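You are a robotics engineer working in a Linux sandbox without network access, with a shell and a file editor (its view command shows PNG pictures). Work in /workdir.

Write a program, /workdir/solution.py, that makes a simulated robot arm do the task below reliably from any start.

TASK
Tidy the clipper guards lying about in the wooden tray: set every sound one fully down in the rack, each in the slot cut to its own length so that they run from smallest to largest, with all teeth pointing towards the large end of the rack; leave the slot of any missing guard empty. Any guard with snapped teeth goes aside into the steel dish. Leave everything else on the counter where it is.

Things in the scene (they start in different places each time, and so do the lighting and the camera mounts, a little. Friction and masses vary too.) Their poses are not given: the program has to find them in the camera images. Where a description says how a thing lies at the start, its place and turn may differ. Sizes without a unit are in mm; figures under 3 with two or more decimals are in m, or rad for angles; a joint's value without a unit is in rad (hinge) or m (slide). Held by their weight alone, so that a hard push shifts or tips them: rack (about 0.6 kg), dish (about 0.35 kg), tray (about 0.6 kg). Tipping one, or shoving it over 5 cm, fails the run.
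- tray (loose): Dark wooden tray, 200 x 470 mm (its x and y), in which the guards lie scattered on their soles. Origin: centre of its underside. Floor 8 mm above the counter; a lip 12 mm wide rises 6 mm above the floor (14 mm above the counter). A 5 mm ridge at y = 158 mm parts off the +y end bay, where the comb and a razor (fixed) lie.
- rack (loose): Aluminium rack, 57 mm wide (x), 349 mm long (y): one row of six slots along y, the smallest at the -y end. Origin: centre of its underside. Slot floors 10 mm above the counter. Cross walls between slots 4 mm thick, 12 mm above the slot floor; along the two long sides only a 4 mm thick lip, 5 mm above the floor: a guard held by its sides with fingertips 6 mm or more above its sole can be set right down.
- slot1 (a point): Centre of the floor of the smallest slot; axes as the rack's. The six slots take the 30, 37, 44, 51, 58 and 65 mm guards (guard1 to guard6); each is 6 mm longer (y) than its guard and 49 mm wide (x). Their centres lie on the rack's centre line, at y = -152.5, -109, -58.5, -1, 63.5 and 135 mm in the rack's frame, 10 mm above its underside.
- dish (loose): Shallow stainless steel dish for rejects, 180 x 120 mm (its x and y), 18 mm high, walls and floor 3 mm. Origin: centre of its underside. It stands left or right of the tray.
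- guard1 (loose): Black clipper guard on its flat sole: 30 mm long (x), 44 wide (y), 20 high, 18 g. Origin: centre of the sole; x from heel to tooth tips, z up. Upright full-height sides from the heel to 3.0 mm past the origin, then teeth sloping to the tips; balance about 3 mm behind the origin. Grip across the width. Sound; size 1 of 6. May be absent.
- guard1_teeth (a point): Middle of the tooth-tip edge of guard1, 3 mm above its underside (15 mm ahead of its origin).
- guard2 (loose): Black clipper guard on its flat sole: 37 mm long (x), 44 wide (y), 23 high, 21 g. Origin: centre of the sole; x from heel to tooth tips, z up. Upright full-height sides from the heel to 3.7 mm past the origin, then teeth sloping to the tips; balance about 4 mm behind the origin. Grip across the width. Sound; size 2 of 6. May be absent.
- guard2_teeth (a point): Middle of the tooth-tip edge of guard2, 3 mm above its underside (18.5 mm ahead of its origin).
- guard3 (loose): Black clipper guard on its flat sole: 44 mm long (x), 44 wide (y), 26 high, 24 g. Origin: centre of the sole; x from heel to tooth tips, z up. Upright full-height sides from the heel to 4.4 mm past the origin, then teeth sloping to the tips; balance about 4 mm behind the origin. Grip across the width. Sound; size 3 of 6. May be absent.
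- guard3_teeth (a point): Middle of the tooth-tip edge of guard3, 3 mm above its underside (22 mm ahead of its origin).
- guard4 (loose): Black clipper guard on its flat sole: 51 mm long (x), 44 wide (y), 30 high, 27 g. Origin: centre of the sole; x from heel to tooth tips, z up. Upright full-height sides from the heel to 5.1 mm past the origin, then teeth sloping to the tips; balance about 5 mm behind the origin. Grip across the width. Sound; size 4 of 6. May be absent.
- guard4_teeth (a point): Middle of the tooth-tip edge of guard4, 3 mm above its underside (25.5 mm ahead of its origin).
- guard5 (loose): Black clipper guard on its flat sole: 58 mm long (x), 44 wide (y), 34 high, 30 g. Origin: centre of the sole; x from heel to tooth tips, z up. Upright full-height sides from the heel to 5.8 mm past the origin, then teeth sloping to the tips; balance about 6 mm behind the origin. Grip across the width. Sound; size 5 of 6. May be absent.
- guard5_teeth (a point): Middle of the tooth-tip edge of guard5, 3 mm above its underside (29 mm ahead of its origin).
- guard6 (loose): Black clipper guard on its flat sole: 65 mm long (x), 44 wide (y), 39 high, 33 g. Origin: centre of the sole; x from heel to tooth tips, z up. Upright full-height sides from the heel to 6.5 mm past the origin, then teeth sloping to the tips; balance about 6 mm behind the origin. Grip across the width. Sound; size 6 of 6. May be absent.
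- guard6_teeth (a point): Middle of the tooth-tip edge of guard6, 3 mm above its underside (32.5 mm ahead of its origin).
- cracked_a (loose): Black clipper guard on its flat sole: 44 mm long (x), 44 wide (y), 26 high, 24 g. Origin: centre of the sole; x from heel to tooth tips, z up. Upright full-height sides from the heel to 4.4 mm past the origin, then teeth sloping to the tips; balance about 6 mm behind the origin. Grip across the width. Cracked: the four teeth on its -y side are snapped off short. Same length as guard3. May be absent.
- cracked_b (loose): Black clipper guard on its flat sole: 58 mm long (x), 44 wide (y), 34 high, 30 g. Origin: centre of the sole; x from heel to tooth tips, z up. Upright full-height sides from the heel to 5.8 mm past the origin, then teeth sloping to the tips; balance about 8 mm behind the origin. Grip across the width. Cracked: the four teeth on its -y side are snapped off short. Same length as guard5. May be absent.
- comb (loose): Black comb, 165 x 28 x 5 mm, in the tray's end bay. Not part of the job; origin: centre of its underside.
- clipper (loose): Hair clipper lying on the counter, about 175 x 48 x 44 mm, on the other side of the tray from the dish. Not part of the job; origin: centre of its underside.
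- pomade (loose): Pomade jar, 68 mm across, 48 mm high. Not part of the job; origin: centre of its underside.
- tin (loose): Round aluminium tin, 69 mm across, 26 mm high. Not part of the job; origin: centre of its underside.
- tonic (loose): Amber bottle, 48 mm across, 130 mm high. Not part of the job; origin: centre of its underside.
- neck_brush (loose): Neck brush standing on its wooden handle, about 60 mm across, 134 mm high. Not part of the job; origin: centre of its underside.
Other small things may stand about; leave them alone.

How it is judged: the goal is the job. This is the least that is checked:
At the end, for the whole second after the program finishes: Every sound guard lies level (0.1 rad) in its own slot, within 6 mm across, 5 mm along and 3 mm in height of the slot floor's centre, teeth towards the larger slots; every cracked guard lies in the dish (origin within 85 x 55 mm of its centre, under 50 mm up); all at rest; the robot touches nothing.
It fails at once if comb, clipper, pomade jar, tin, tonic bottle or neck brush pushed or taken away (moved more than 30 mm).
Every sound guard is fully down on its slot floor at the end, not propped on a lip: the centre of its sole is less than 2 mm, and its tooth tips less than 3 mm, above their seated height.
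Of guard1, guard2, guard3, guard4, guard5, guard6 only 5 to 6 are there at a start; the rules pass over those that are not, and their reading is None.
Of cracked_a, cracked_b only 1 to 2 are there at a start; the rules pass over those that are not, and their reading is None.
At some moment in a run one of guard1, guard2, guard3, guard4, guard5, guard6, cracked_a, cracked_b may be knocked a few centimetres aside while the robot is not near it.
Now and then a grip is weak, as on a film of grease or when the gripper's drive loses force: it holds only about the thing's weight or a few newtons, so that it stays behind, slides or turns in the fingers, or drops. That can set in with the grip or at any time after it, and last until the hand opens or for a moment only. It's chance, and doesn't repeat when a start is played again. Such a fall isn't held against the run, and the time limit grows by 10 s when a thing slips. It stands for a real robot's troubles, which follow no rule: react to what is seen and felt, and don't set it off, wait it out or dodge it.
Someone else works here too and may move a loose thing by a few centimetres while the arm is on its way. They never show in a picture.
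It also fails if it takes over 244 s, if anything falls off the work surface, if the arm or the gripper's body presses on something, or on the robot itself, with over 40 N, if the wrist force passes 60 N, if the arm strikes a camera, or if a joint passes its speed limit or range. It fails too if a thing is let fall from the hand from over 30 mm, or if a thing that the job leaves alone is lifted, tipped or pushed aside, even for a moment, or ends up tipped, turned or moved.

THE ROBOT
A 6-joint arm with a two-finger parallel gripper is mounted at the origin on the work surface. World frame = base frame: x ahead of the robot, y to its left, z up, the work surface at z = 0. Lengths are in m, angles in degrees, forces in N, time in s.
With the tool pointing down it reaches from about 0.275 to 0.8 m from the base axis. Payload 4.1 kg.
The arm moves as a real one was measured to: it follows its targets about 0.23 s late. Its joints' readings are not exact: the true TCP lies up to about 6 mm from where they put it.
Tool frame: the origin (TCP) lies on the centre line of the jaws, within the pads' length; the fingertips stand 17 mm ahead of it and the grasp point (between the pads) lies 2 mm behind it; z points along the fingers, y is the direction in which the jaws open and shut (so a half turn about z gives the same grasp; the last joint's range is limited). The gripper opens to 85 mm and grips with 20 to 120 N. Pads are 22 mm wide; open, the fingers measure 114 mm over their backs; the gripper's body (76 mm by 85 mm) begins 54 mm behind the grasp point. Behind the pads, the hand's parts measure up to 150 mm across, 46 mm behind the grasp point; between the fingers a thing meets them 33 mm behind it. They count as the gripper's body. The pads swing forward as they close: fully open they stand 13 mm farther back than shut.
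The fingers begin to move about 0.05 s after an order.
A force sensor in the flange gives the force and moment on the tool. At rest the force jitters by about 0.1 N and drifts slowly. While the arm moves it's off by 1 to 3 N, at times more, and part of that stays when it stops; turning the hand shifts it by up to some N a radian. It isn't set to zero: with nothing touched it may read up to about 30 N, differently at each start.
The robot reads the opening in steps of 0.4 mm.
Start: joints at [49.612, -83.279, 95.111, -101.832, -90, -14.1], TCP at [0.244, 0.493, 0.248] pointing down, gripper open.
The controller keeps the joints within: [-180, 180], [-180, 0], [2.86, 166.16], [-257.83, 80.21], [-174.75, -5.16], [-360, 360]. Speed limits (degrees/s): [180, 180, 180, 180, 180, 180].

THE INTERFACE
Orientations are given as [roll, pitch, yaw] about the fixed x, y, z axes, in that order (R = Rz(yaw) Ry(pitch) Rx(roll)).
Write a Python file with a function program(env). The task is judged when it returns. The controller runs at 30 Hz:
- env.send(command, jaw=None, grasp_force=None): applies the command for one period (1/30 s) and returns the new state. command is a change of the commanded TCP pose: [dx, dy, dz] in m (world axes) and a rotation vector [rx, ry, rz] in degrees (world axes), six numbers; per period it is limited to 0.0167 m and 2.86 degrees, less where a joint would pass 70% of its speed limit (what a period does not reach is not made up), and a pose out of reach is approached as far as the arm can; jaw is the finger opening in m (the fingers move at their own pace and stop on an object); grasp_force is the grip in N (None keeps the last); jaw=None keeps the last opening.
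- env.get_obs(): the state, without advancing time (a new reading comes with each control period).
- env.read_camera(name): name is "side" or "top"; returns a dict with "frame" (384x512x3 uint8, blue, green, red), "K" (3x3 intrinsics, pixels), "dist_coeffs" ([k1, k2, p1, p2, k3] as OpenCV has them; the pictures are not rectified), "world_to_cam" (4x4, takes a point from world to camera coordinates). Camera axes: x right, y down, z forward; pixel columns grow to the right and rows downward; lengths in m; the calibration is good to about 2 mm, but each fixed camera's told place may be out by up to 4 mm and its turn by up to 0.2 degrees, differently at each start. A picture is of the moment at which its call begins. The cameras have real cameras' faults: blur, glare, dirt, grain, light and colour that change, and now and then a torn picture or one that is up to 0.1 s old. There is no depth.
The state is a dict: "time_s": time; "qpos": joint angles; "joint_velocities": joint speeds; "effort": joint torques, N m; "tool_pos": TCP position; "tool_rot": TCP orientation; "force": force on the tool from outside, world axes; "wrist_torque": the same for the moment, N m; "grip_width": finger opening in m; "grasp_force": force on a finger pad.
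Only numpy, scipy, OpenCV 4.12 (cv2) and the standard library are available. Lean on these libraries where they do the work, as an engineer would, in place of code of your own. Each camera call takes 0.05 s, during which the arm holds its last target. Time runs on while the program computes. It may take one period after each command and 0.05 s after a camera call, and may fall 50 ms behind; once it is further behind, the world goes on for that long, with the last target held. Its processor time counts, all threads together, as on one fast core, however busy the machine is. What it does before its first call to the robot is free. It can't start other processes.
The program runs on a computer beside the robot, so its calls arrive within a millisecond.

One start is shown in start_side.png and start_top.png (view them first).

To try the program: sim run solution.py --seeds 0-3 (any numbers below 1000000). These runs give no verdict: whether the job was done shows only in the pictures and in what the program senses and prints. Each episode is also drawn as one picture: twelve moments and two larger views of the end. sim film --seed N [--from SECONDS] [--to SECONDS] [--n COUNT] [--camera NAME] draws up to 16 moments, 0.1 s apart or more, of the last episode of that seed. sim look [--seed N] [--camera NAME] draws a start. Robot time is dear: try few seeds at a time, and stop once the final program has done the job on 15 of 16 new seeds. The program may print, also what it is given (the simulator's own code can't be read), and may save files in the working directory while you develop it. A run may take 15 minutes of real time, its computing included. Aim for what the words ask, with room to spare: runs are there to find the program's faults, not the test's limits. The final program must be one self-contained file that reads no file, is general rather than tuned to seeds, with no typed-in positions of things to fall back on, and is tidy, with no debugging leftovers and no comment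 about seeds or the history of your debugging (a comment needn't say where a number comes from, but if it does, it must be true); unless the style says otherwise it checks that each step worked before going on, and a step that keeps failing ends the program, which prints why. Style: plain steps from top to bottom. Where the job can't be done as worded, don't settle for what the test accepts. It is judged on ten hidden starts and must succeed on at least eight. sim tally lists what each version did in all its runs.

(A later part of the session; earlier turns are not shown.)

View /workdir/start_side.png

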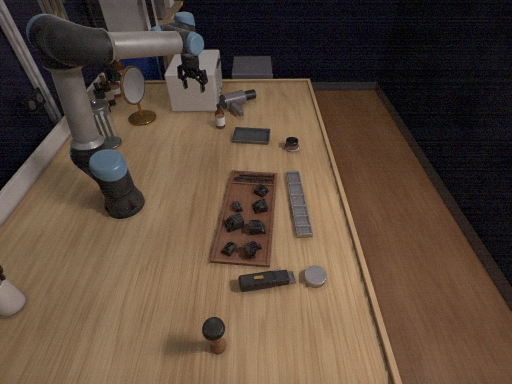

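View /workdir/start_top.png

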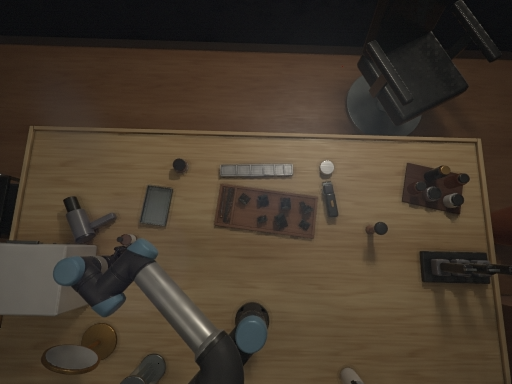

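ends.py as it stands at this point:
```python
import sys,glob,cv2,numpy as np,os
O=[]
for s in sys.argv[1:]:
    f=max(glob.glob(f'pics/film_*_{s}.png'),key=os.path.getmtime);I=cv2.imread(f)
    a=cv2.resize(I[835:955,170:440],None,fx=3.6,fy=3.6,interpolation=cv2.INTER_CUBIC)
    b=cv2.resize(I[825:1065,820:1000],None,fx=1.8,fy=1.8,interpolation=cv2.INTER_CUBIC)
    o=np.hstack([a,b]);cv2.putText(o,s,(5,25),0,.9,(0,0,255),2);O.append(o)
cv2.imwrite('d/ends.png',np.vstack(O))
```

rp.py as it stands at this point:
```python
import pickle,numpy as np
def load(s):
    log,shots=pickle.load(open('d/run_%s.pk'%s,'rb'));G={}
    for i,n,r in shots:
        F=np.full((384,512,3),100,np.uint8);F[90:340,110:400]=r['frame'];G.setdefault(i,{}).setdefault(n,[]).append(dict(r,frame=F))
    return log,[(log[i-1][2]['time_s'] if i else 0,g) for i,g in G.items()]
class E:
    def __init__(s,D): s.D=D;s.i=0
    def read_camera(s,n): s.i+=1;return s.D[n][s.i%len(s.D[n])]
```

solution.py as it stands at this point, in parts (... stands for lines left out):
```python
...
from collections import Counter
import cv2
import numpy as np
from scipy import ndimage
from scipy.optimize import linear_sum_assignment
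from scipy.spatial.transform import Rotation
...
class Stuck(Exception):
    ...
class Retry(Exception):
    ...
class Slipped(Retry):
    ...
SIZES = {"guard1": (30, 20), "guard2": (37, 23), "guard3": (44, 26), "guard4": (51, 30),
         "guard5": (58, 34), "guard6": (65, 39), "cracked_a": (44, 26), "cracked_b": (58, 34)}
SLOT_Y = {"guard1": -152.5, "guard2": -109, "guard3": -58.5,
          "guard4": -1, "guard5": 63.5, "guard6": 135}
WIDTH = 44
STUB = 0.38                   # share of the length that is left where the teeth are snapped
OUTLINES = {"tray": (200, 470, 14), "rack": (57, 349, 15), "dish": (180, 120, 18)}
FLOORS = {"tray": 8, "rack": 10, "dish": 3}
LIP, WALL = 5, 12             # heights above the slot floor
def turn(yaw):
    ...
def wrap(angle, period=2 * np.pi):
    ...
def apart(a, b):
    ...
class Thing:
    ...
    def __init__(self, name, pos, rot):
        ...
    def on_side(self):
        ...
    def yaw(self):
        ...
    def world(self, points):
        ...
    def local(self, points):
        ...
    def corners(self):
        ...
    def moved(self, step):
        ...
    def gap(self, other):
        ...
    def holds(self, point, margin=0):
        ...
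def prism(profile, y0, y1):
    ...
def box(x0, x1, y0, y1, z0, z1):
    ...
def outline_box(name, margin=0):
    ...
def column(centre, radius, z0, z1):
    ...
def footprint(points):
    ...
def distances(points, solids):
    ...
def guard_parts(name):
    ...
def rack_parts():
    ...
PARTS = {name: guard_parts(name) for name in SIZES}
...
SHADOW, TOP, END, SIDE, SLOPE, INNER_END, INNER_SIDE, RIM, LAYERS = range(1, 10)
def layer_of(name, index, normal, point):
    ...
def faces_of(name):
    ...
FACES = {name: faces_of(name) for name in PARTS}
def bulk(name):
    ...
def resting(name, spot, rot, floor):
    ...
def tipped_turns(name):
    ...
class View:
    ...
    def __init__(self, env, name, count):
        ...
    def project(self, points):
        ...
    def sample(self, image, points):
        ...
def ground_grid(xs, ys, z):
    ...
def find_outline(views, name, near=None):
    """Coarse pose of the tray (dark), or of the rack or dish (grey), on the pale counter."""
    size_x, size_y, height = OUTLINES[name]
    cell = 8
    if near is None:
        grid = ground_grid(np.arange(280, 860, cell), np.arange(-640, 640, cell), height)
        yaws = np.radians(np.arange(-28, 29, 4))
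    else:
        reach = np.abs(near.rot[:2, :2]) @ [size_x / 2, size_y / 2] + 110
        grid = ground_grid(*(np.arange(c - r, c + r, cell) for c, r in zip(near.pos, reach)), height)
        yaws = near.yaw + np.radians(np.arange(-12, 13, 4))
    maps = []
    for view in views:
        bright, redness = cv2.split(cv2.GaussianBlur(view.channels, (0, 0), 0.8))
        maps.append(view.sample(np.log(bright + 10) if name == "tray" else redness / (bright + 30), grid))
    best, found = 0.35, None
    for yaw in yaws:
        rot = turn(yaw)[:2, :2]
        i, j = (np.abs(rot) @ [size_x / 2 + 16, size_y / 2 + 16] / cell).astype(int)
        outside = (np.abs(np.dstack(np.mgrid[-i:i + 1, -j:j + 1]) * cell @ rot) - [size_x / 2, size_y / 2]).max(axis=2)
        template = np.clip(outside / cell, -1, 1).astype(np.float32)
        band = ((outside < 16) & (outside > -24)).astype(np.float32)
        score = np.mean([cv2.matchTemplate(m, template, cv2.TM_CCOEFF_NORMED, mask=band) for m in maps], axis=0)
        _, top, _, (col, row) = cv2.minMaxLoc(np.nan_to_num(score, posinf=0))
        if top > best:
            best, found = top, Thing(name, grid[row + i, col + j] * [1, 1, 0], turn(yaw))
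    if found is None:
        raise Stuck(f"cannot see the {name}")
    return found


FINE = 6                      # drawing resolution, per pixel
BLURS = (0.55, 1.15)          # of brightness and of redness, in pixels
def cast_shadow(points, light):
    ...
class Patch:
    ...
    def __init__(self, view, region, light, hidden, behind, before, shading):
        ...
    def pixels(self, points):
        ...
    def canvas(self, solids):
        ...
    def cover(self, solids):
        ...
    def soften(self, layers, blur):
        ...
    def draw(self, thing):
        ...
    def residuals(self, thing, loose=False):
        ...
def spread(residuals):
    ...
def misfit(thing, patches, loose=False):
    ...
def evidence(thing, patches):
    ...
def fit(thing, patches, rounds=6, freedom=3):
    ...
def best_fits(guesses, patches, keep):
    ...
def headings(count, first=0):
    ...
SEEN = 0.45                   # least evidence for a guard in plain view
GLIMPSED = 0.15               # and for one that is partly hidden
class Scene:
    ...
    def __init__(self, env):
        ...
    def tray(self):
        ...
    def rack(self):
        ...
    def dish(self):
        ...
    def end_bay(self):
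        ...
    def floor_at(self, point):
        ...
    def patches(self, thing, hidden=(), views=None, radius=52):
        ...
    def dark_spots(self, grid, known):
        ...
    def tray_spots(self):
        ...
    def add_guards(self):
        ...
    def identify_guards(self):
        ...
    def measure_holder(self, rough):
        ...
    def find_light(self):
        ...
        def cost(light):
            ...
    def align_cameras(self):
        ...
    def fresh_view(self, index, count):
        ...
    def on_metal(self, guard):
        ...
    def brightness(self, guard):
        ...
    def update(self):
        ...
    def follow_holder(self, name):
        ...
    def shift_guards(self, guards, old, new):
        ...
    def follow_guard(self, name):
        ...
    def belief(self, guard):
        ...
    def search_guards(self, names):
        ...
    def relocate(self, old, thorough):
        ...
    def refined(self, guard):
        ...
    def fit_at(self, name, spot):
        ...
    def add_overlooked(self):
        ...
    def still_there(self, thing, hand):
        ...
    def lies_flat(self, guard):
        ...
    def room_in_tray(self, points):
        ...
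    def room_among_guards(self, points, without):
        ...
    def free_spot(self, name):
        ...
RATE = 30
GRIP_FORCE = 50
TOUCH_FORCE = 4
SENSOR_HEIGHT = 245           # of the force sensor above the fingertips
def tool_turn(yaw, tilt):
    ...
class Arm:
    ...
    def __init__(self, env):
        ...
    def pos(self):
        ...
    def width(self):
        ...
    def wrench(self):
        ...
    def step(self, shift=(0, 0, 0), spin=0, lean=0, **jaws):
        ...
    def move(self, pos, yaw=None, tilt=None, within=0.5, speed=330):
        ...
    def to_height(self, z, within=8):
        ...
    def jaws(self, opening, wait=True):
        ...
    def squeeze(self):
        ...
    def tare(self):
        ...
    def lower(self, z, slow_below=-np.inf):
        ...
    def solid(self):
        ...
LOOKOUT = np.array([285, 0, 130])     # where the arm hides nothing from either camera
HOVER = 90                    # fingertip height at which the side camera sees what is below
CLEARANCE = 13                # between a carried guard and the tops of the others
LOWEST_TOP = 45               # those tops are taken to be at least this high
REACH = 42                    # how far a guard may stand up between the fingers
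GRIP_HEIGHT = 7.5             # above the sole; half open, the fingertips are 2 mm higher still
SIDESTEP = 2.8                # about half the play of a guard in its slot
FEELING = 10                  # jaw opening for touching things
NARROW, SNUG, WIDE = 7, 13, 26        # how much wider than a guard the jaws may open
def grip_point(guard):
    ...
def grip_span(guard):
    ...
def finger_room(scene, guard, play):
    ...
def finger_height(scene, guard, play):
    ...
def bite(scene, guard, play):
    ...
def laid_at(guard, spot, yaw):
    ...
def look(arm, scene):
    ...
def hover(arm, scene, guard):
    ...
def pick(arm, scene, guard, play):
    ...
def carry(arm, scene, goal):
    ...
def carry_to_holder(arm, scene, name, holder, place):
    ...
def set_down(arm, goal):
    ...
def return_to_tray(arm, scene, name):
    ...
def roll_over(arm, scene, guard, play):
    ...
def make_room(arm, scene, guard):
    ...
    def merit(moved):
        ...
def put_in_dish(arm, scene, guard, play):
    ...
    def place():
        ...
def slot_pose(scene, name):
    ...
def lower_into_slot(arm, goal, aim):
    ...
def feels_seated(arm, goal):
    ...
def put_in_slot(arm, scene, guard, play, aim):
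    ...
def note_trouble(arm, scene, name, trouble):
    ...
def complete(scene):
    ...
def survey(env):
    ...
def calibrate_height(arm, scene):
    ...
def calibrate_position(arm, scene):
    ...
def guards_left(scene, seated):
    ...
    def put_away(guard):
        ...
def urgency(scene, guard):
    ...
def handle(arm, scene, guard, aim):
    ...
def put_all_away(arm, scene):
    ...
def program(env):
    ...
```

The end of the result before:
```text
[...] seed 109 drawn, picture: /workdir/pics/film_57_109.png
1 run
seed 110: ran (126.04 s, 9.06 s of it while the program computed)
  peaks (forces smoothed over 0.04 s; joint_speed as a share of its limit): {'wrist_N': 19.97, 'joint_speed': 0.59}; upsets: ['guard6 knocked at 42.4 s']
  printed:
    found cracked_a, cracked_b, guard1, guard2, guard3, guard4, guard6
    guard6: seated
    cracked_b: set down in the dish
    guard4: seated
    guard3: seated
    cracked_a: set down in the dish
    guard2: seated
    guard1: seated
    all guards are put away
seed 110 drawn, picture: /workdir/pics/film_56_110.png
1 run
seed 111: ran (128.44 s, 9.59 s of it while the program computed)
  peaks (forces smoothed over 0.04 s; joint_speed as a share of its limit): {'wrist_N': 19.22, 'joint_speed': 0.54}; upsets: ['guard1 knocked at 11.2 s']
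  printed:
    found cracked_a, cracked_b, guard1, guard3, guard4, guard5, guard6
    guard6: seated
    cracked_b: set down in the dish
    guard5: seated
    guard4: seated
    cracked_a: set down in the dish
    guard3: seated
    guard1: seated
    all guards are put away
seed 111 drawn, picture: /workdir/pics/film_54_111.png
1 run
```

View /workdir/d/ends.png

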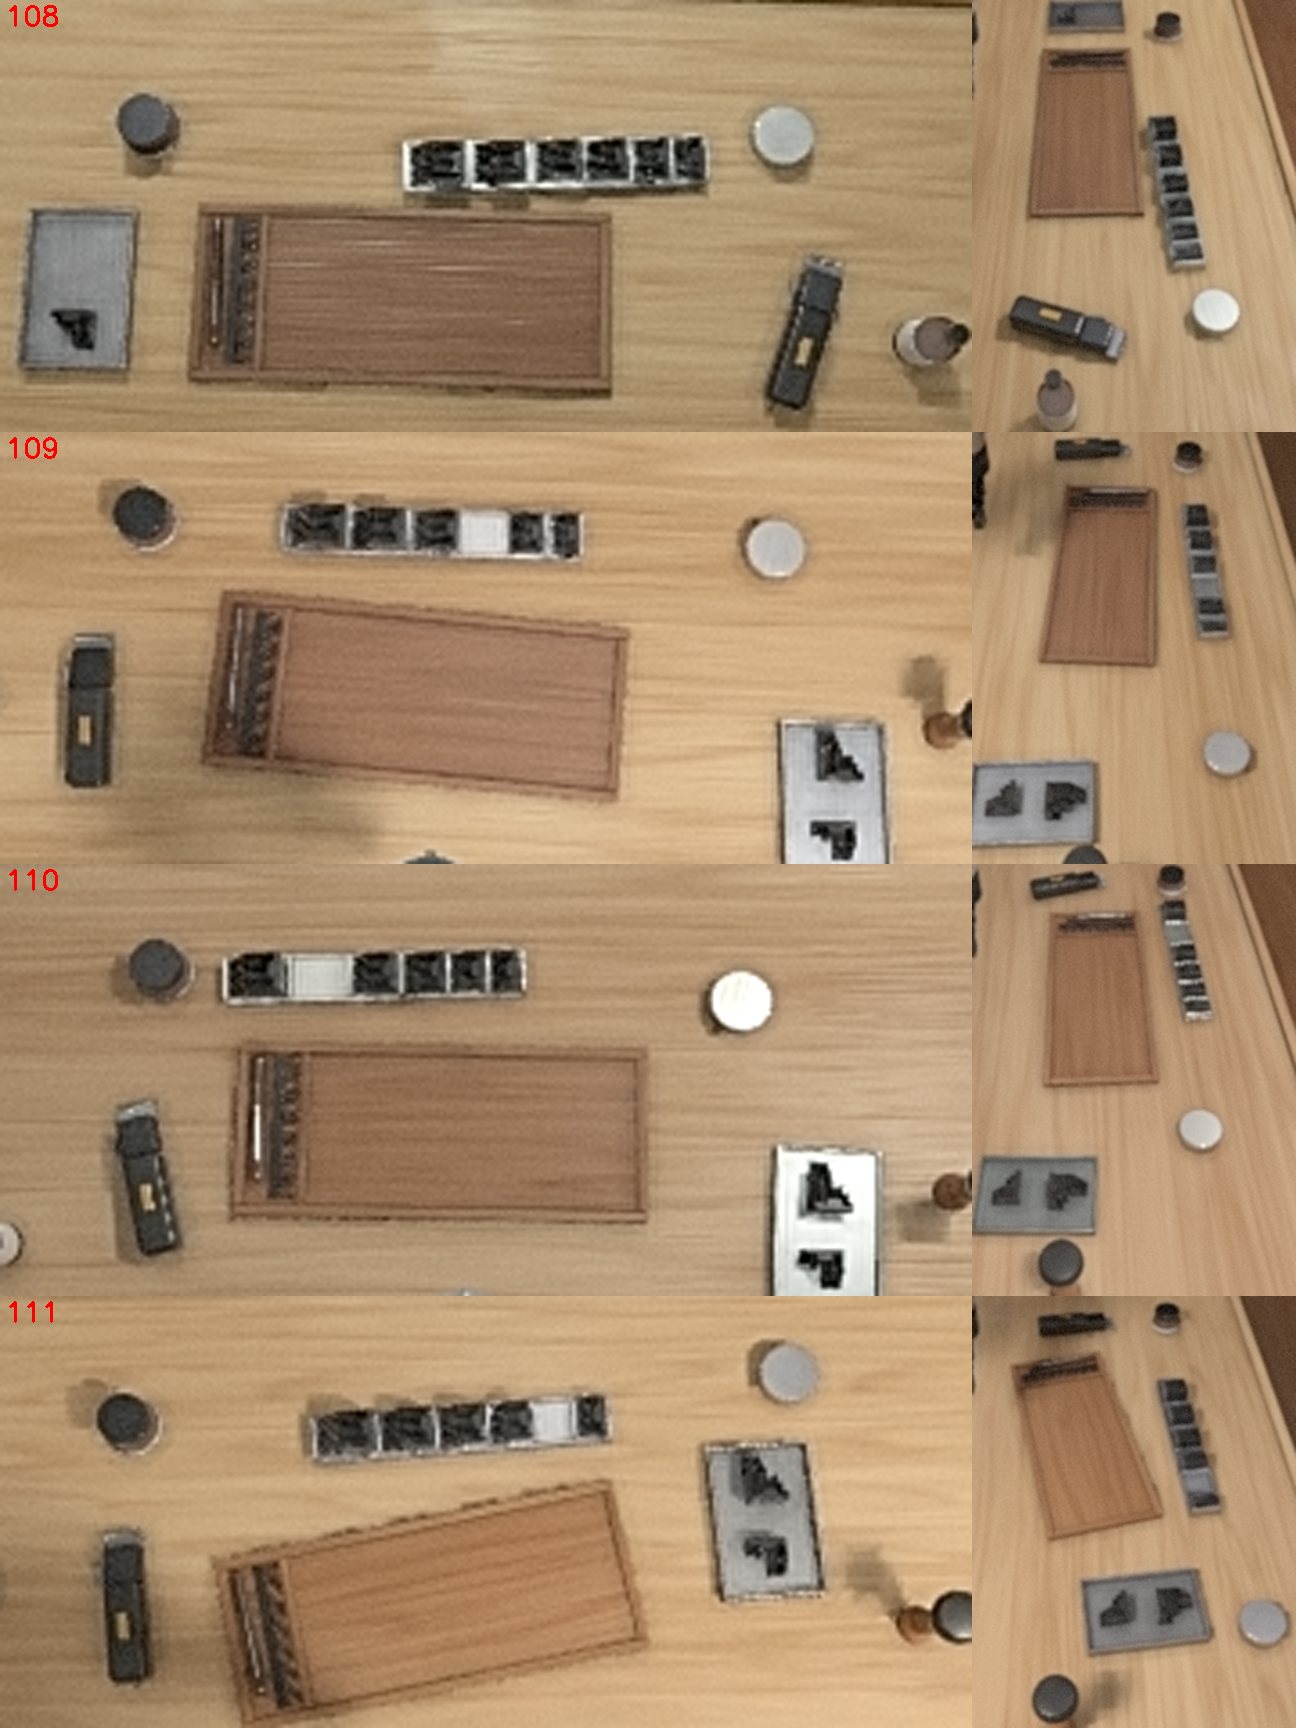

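```bash
cd /workdir && for s in 112 113 114 115; do sim run solution.py --seeds $s > d/fin_$s.txt 2>&1 & done; wait; cat d/fin_{112,113,114,115}.txt; python3 ends.py 112 113 114 115
```

View /workdir/d/ends.png

```text
seed 112: ran (167.94 s, 12.29 s of it while the program computed)
  peaks (forces smoothed over 0.04 s; joint_speed as a share of its limit): {'wrist_N': 20.56, 'joint_speed': 0.55}; upsets: ['guard1 knocked at 46.7 s']
  printed:
    found cracked_a, guard1, guard2, guard3, guard4, guard5, guard6
    guard2: slipped out of the fingers
    guard6: seated
    guard4: seated
    guard3: stopped at the height of a lip, stepping aside
    guard3: stopped at the height of a lip, stepping aside
    guard3: stopped at the height of a wall, stepping aside
    guard3: does not go into its slot as held, so it goes back to the tray
    cracked_a: set down in the dish
    guard3: seated
    guard2: seated
    guard5: hemmed in, sliding it clear
    guard5: seated
    guard1: seated
    all guards are put away
seed 112 drawn, picture: /workdir/pics/film_59_112.png
1 run
seed 113: ran (144.06 s, 9.36 s of it while the program computed)
  peaks (forces smoothed over 0.04 s; joint_speed as a share of its limit): {'wrist_N': 15.45, 'joint_speed': 0.58}
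  printed:
    found cracked_a, cracked_b, guard1, guard3, guard4, guard5, guard6
    guard6: seated
    cracked_b: set down in the dish
    guard5: seated
    guard4: seated
    guard3: seated
    cracked_a: set down in the dish
    guard1: seated
    all guards are put away
seed 113 drawn, picture: /workdir/pics/film_60_113.png
1 run
seed 114: ran (154.45 s, 12.75 s of it while the program computed)
  peaks (forces smoothed over 0.04 s; joint_speed as a share of its limit): {'wrist_N': 17.49, 'joint_speed': 0.57}; upsets: ['guard2 knocked at 7.7 s']
  printed:
    found cracked_a, cracked_b, guard1, guard2, guard3, guard4, guard5, guard6
    guard2: no longer where it was
    guard6: seated
    guard5: seated
    cracked_b: set down in the dish
    guard3: seated
    guard4: seated
    cracked_a: set down in the dish
    guard2: seated
    guard1: seated
    all guards are put away
seed 114 drawn, picture: /workdir/pics/film_58_114.png
1 run
seed 115: ran (152.03 s, 13.48 s of it while the program computed)
  peaks (forces smoothed over 0.04 s; joint_speed as a share of its limit): {'wrist_N': 16.04, 'joint_speed': 0.52}; upsets: ['guard1 knocked at 33.0 s']
  printed:
    found cracked_a, cracked_b, guard1, guard3, guard4, guard5, guard6
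    guard6: seated
    guard5: seated
    cracked_b: set down in the dish
    cracked_a: set down in the dish
    guard3: seated
    guard4: hemmed in, sliding it clear
    guard1: seated
    guard4: slipped out of the fingers
    guard4: seated
    all guards are put away
seed 115 drawn, picture: /workdir/pics/film_61_115.png
1 run
```

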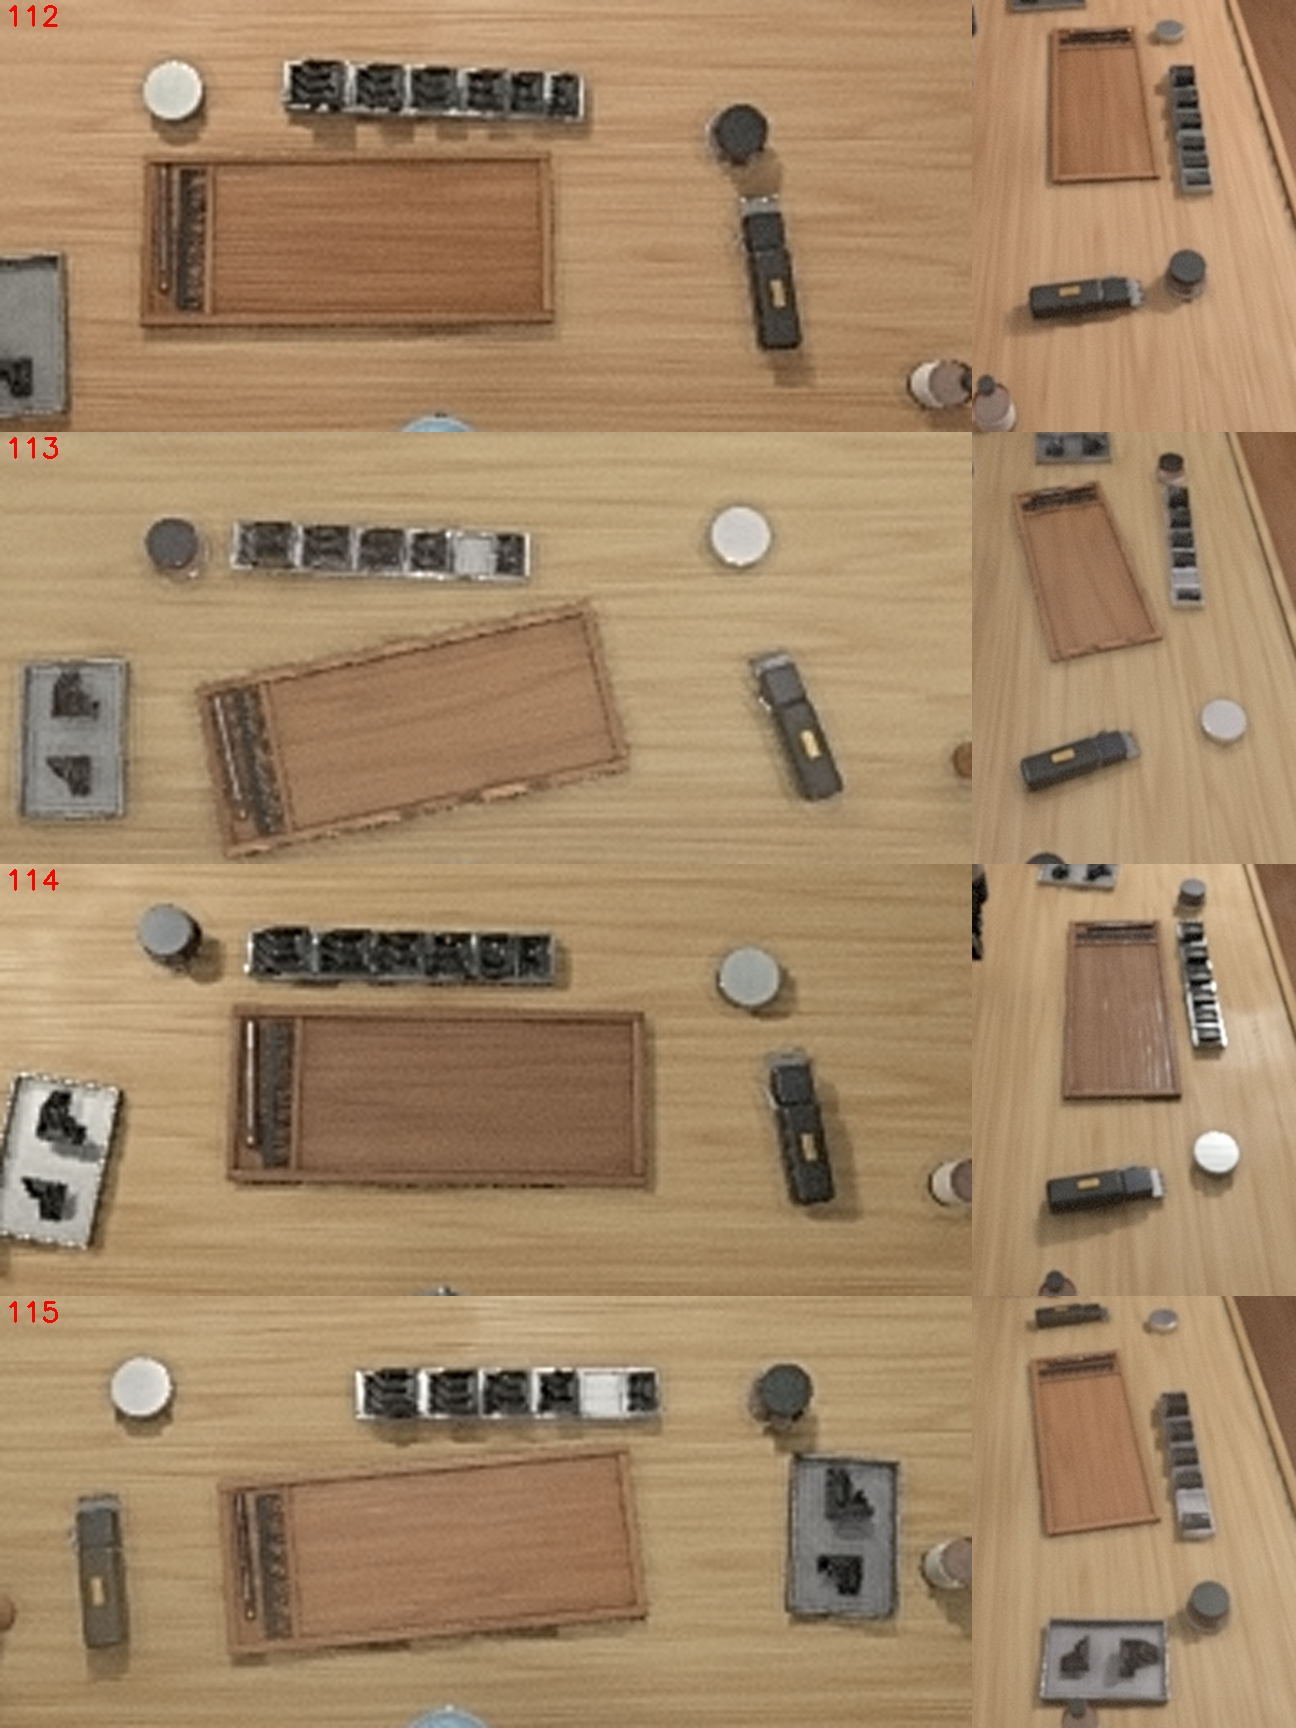

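```bash
cd /workdir && for s in 116 117 118 119; do sim run solution.py --seeds $s > d/fin_$s.txt 2>&1 & done; wait; cat d/fin_{116,117,118,119}.txt; python3 ends.py 116 117 118 119
```

View /workdir/d/ends.png

```text
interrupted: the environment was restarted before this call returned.
```

```text
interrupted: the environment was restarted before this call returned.
```

Call bash:
```json
{"restart": true}
```

```bash
cd /workdir; md5sum solution.py; grep -n "DBG\|#DEV\|probe(\|seed" solution.py; python3 -c "import solution; print('imports')"; pgrep -af "sim run"; tail -n 30 d/fin_11[6-9].txt; ls -t pics | head -5; timeout 60 sim tally | tail -n 40
```

```text
fa3249669eb48cade7a0ed162400ffb4  solution.py
imports
==> d/fin_116.txt <==

==> d/fin_117.txt <==
seed 117: ran (131.16 s, 13.81 s of it while the program computed)
  peaks (forces smoothed over 0.04 s; joint_speed as a share of its limit): {'wrist_N': 16.7, 'joint_speed': 0.54}; upsets: ['rack was moved 29 mm at 6.0 s', 'guard2 knocked at 43.2 s']
  printed:
    found cracked_b, guard2, guard3, guard4, guard5, guard6
    the rack has moved
    guard6: seated
    guard5: seated
    guard4: seated
    guard3: seated
    cracked_b: hemmed in, sliding it clear
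    cracked_b: set down in the dish
    guard2: seated
    all guards are put away

==> d/fin_118.txt <==

==> d/fin_119.txt <==
seed 119: ran (127.77 s, 17.21 s of it while the program computed)
  peaks (forces smoothed over 0.04 s; joint_speed as a share of its limit): {'wrist_N': 20.72, 'joint_speed': 0.55}; upsets: ['rack was moved 27 mm at 8.6 s', 'guard5 knocked at 44.8 s']
  printed:
    found cracked_a, guard2, guard3, guard4, guard5, guard6
    the rack has moved
    guard6: seated
    guard3: seated
    cracked_a: set down in the dish
    guard2: seated
    guard5: stopped at the height of a wall, stepping aside
    guard5: seated
    guard4: seated
    all guards are put away
seed 119 drawn, picture: /workdir/pics/film_63_119.png
1 run
film_63_119.png
film_59_112.png
film_61_115.png
film_58_114.png
film_60_113.png
versions 1-26: 36 runs
version 27, dev_23.py: 1 runs, on seeds 23; peak wrist force 20 N, highest fall 0 mm, largest shift of a thing to be left alone 0 mm
version 28, dev_20.py: 1 runs, on seeds 20; peak wrist force 20 N, highest fall 0 mm, largest shift of a thing to be left alone 0 mm
version 29, solution.py: 4 runs, on seeds 100-103; peak wrist force 21 N, highest fall 0 mm, largest shift of a thing to be left alone 0 mm
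version 30, dev_100.py: 1 runs, on seeds 100; peak wrist force 19 N, highest fall 0 mm, largest shift of a thing to be left alone 0 mm
version 31, dev_102.py: 1 runs, on seeds 102; peak wrist force 17 N, highest fall 0 mm, largest shift of a thing to be left alone 0 mm
version 32, solution.py: 4 runs, on seeds 104-107; peak wrist force 21 N, highest fall 10 mm, largest shift of a thing to be left alone 0 mm
version 33, dev_104.py: 1 runs, on seeds 104; peak wrist force 21 N, highest fall 0 mm, largest shift of a thing to be left alone 0 mm
version 34, dev_105.py: 1 runs, on seeds 105; peak wrist force 26 N, highest fall 0 mm, largest shift of a thing to be left alone 0 mm
version 35, dev_104.py: 1 runs, on seeds 104; peak wrist force 25 N, highest fall 1 mm, largest shift of a thing to be left alone 0 mm
version 36, dev_104.py: 1 runs, on seeds 104; peak wrist force 21 N, highest fall 0 mm, largest shift of a thing to be left alone 0 mm
version 37, dev_105.py: 1 runs, on seeds 105; peak wrist force 16 N, highest fall 0 mm, largest shift of a thing to be left alone 0 mm
version 38, solution.py as it stands: 12 runs, on seeds 108-119; peak wrist force 21 N, highest fall 5 mm, largest shift of a thing to be left alone 0 mm
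```

```bash
cd /workdir && ls -l --time-style=full-iso d/fin_1{08,11,12,15,17,19}.txt | awk '{print $7,$9}'
for s in 116 117 118; do timeout 40 sim film --seed $s --from 100 --n 6 --camera top 2>&1 | tail -n 2; done
for s in 120 121 122 123; do timeout 330 sim run solution.py --seeds $s > d/fin_$s.txt 2>&1 & done; wait; cat d/fin_12[0-3].txt; python3 ends.py 119 120 121 122 123
```

```text
11:56:41.706482864 d/fin_108.txt
11:56:16.085149640 d/fin_111.txt
12:05:01.759337332 d/fin_112.txt
12:04:51.662669494 d/fin_115.txt
12:11:37.530454360 d/fin_117.txt
12:11:16.461666245 d/fin_119.txt
picture: /workdir/pics/part_3_116.png
picture: /workdir/pics/part_4_117.png
picture: /workdir/pics/part_5_118.png
Traceback (most recent call last):
  File "/workdir/ends.py", line 4, in <module>
    f=max(glob.glob(f'pics/film_*_{s}.png'),key=os.path.getmtime);I=cv2.imread(f)
ValueError: max() iterable argument is empty
```

```bash
cd /workdir && pgrep -af "sim" | head; timeout 20 sim tally | tail -n 1; python3 ends.py 119; for s in 116 118; do timeout 20 sim film --seed $s --from 120 --n 4 --camera top 2>&1 | tail -n 1; done; ls -t pics | head -8
```

View /workdir/pics/part_3_116.png

View /workdir/pics/part_4_117.png

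View /workdir/pics/part_5_118.png

View /workdir/d/ends.png

```text
version 38, solution.py as it stands: 16 runs, on seeds 108-123; peak wrist force 21 N, highest fall 5 mm, largest shift of a thing to be left alone 0 mm
picture: /workdir/pics/part_6_116.png
picture: /workdir/pics/part_7_118.png
part_7_118.png
part_6_116.png
part_5_118.png
part_4_117.png
part_3_116.png
film_63_119.png
film_59_112.png
film_61_115.png
```

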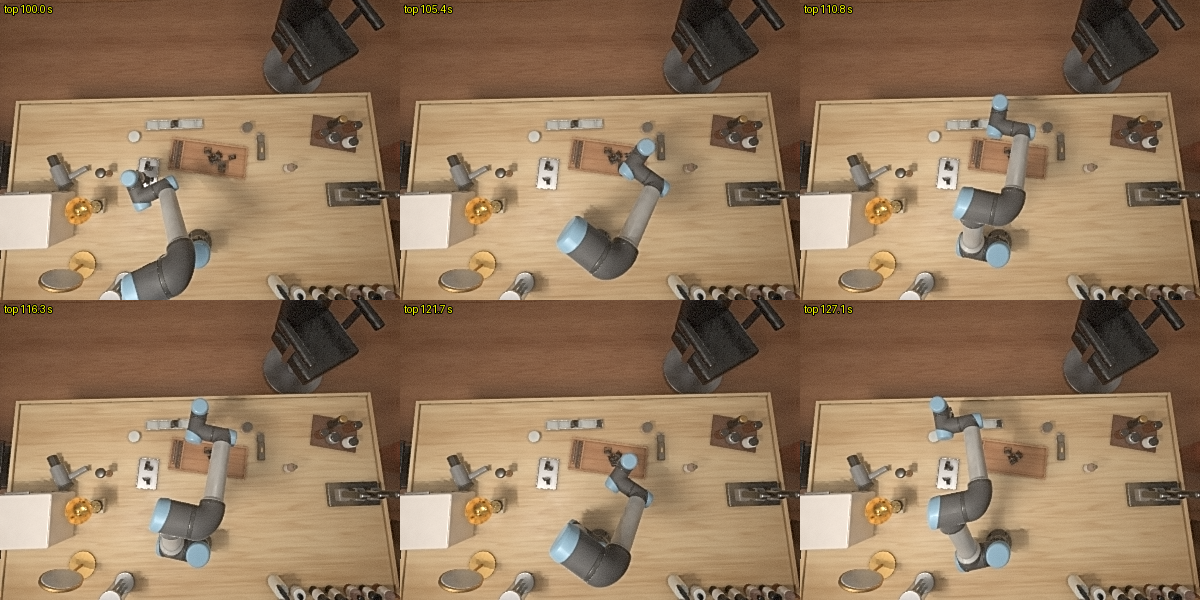

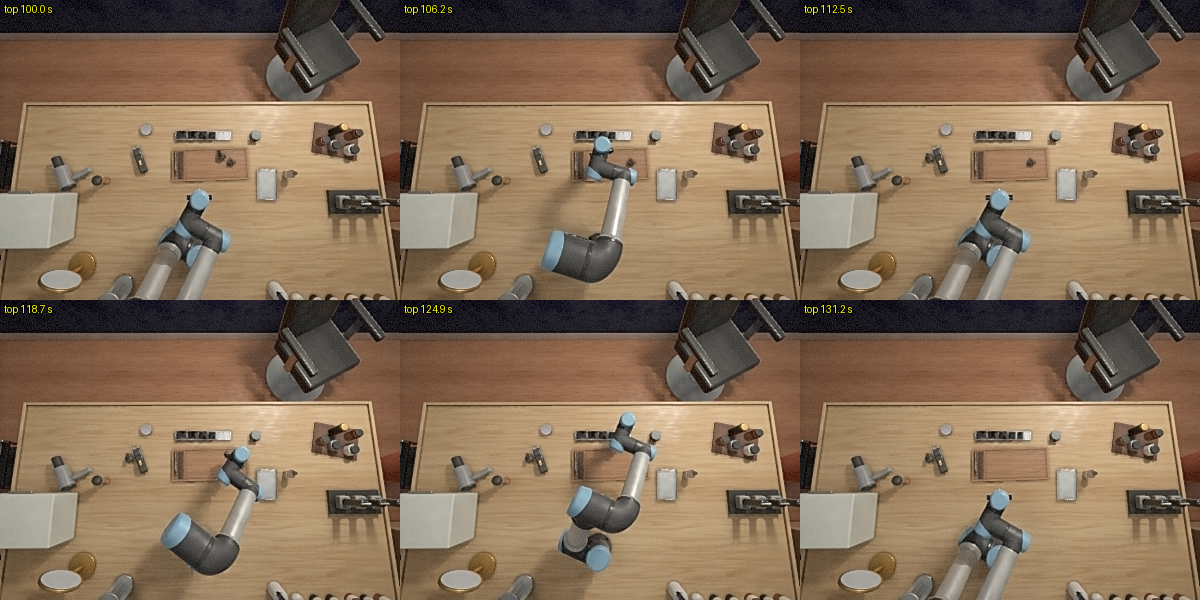

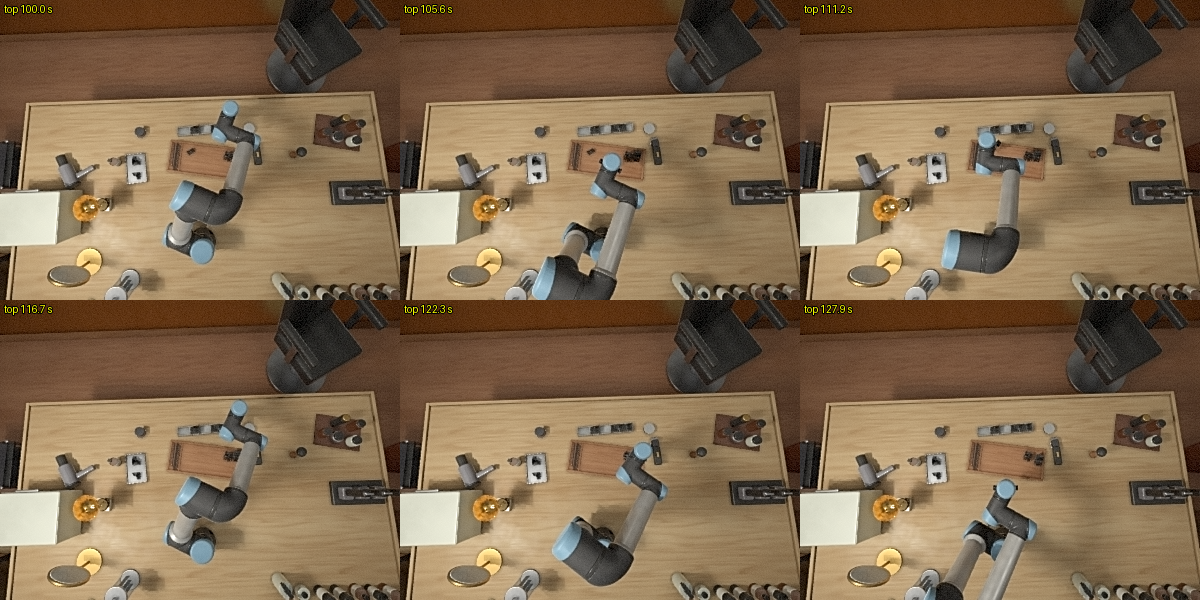

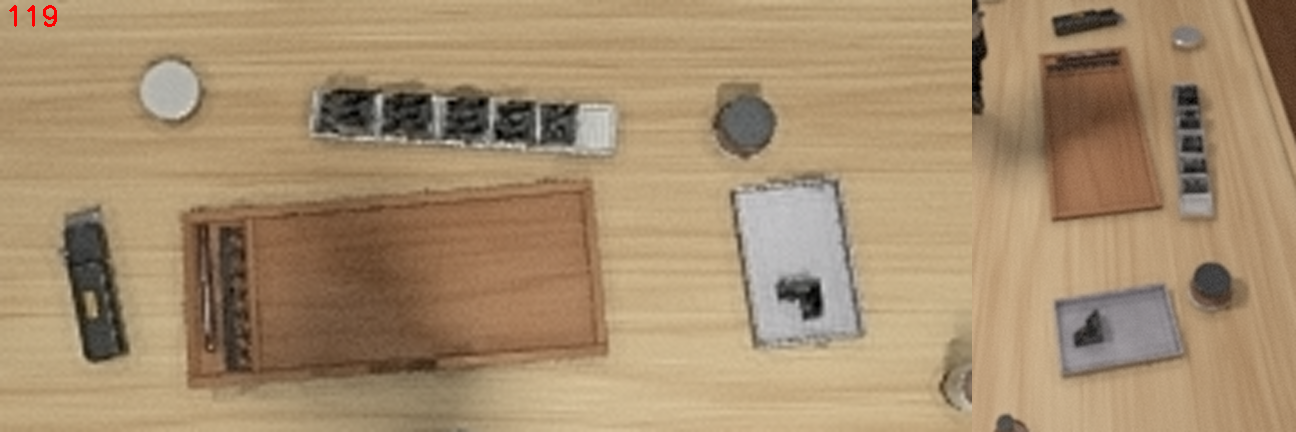

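```bash
cd /workdir && cat > grab.py <<'E'
import pickle
def program(env):
    pickle.dump({n:[env.read_camera(n) for _ in range(6)] for n in ("top","side")},open('/workdir/d/grab117.pk','wb'))
E
timeout 50 sim run grab.py --seeds 117 | head -1
python3 - <<'E'
s=open('solution.py').read()
a='''        maps.append(view.sample(np.log(bright + 10) if name == "tray" else redness / (bright + 30), grid))
'''
assert a in s
s=s.replace(a,a+'''        if name == "dish" and near is None:
            # Black things such as the clipper are as grey as steel, so they are blanked out.
            lit = view.sample(bright, grid)
            maps[-1][ndimage.binary_dilation(lit < 0.4 * np.median(lit), iterations=2)] = np.median(maps[-1])
''')
open('cand.py','w').write(s)
for n,t in (('o',open('solution.py').read()),('c',s)):
    open(f'dbg_{n}.py','w').write(t.replace("    if found is None:\n        raise Stuck(f\"cannot see the {name}\")\n    return found","    return round(best,2), found and found.pos[:2], found and round(np.degrees(found.yaw)), found"))
E
cat > t.py <<'E'
import pickle,glob,numpy as np,dbg_o,dbg_c
from rp import *
D=[('117',pickle.load(open('d/grab117.pk','rb')))]
for s in (100,102,104,105,20,21,22,23,2,5,8,11,12):
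    try: D.append((s,load(s)[1][0][1]))
    except Exception: pass
for s,d in D:
    V=[dbg_o.View(E(d),n,6) for n in ('top','side')]
    c=dbg_c.find_outline(V,'dish')
    print(s,dbg_o.find_outline(V,'dish')[:3],c[:3],c[3] and dbg_c.find_outline(V,'dish',near=c[3])[:2],flush=True)
E
timeout 40 python3 t.py
```

```text
seed 117: ran (1.9 s)
117 (0.51, array([504., 368.]), 28) (0.47, array([ 384., -416.]), -4) (0.92, array([ 356.03384705, -408.13192565]))
100 (0.99, array([ 472., -416.]), -4) (0.99, array([ 472., -416.]), -4) (0.98, array([ 476.03384705, -416.13192565]))
102 (0.83, array([568., 280.]), 0) (0.83, array([568., 280.]), 0) (0.84, array([568., 278.]))
104 (0.93, array([ 608., -352.]), 0) (0.93, array([ 608., -352.]), 0) (0.94, array([ 608., -354.]))
105 (0.79, array([384., 408.]), 4) (0.79, array([384., 408.]), 4) (0.79, array([388.03384705, 407.86807435]))
20 (0.96, array([ 456., -392.]), -4) (0.96, array([ 456., -392.]), -4) (0.95, array([ 460.03384705, -392.13192565]))
21 (0.89, array([ 464., -416.]), 4) (0.89, array([ 464., -416.]), 4) (0.87, array([ 460.03384705, -416.13192565]))
22 (0.96, array([440., 400.]), -8) (0.96, array([440., 400.]), -8) (0.96, array([440.52548776, 402.05833679]))
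23 (0.94, array([544., 336.]), -4) (0.94, array([544., 336.]), -4) (0.93, array([548.03384705, 335.86807435]))
2 (0.92, array([ 536., -472.]), -4) (0.94, array([ 536., -464.]), -8) (0.95, array([ 536.52548776, -469.94166321]))
5 (0.95, array([ 552., -288.]), -4) (0.95, array([ 552., -288.]), -4) (0.94, array([ 548.03384705, -288.13192565]))
8 (0.94, array([ 416., -376.]), -4) (0.94, array([ 416., -376.]), -4) (0.96, array([ 412.03384705, -376.13192565]))
11 (0.93, array([536., 376.]), 0) (0.93, array([536., 376.]), 0) (0.93, array([536., 382.]))
12 (0.88, array([480., 464.]), 0) (0.88, array([480., 464.]), 0) (0.88, array([480., 470.]))
```

```bash
cd /workdir && sed 's/np.arange(280, 860, cell)/np.arange(200, 860, cell)/' solution.py > cand.py && diff solution.py cand.py
for s in 117 120; do timeout 400 sim run cand.py --seeds $s > d/cand_$s.txt 2>&1 & done
python3 - <<'E'
open('dbg_c.py','w').write(open('cand.py').read().replace("    if found is None:\n        raise Stuck(f\"cannot see the {name}\")\n    return found","    return round(best,2), found.pos[:2].tolist(), round(np.degrees(found.yaw))"))
E
cat > t.py <<'E'
import pickle,numpy as np,dbg_o,dbg_c
from rp import *
D=[('117',pickle.load(open('d/grab117.pk','rb')))]+[(s,load(s)[1][0][1]) for s in (100,102,104,105,20,21,22,23,2,5,8,11,12)]
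for s,d in D:
    V=[dbg_o.View(E(d),n,6) for n in ('top','side')]
    for n in ('dish','rack','tray'):
        o,c=dbg_o.find_outline(V,n),dbg_c.find_outline(V,n)
        same=o[1].tolist()==c[1] and o[2]==c[2]
        print(s,n,'same' if same else (o[:3],c),end='; ')
    print(flush=True)
E
timeout 60 python3 t.py; wait; cat d/cand_117.txt d/cand_120.txt; python3 ends.py 117 120
```

View /workdir/d/ends.png

```text
243c243
<         grid = ground_grid(np.arange(280, 860, cell), np.arange(-640, 640, cell), height)
---
>         grid = ground_grid(np.arange(200, 860, cell), np.arange(-640, 640, cell), height)
117 dish ((0.51, array([504., 368.]), 28), (0.94, [352.0, -408.0], -4)); 117 rack same; 117 tray same; 
100 dish same; 100 rack same; 100 tray same; 
102 dish same; 102 rack same; 102 tray same; 
104 dish same; 104 rack same; 104 tray same; 
105 dish same; 105 rack same; 105 tray same; 
20 dish same; 20 rack same; 20 tray same; 
21 dish same; 21 rack same; 21 tray same; 
22 dish same; 22 rack same; 22 tray same; 
23 dish same; 23 rack same; 23 tray same; 
2 dish same; 2 rack same; 2 tray same; 
5 dish same; 5 rack same; 5 tray same; 
8 dish same; 8 rack same; 8 tray same; 
Traceback (most recent call last):
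  File "/workdir/ends.py", line 4, in <module>
    f=max(glob.glob(f'pics/film_*_{s}.png'),key=os.path.getmtime);I=cv2.imread(f)
ValueError: max() iterable argument is empty
```

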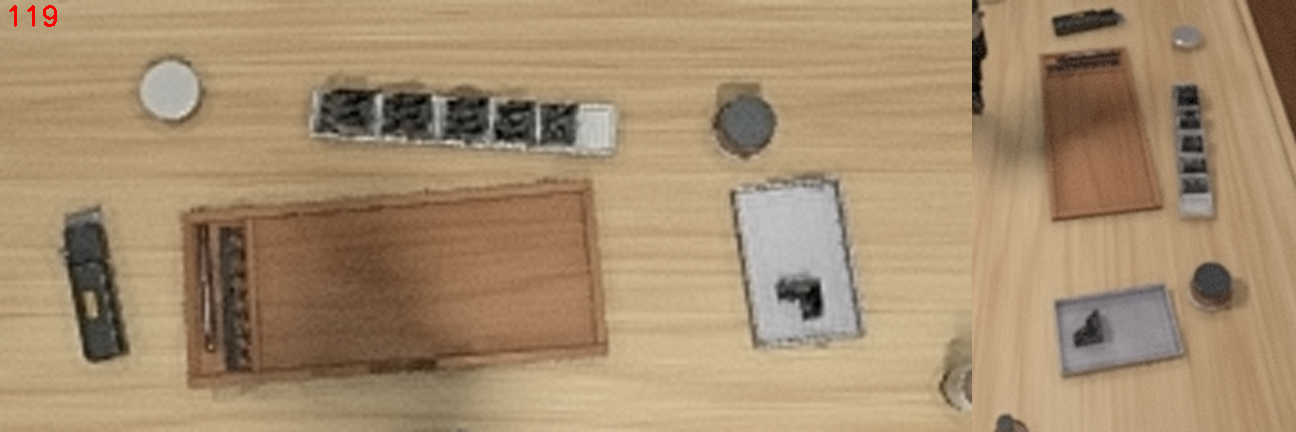

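```bash
cd /workdir && f=$(timeout 15 sim film --seed 117 --from 60 --n 6 --camera top | tail -n 1 | awk '{print $2}'); cp $f d/last.png; timeout 8 sim tally | tail -n 3
```

View /workdir/d/last.png

```text
version 38, solution.py as it stands: 16 runs, on seeds 108-123; peak wrist force 21 N, highest fall 5 mm, largest shift of a thing to be left alone 0 mm
version 39, grab.py: 1 runs, on seeds 117; peak wrist force 0 N, highest fall 0 mm, largest shift of a thing to be left alone 0 mm
version 40, cand.py: 2 runs, on seeds 117,120; peak wrist force 23 N, highest fall 0 mm, largest shift of a thing to be left alone 0 mm
```

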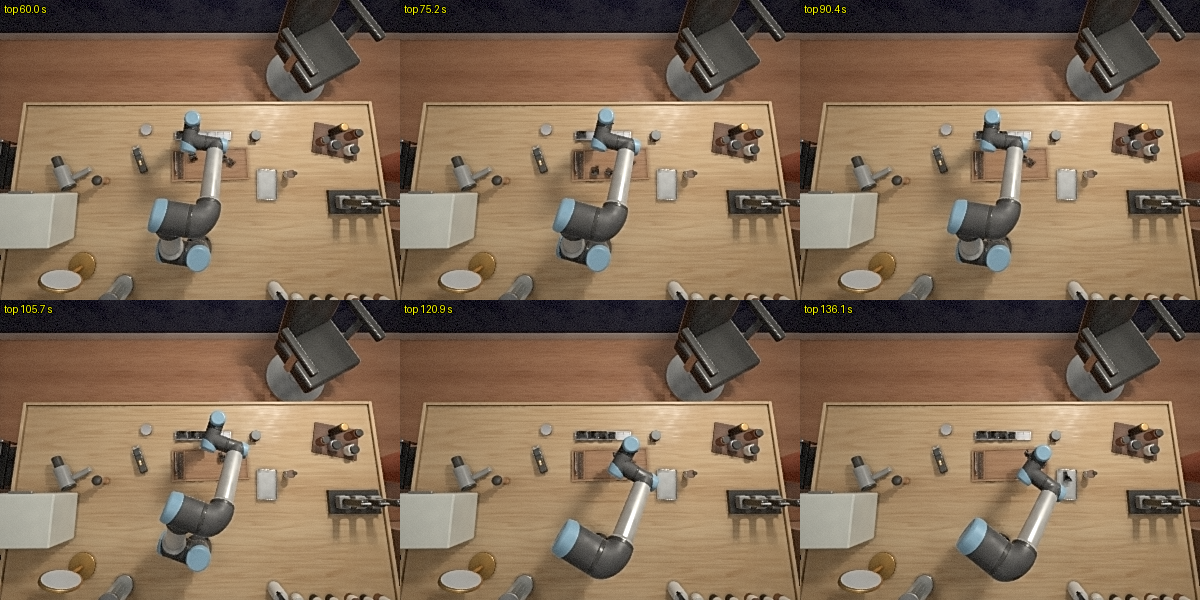

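```bash
cd /workdir && cp cand.py solution.py && python3 -c "import solution; print('ok')"; grep -c "DBG\|#DEV\|seed" solution.py
```

```text
ok
0
```

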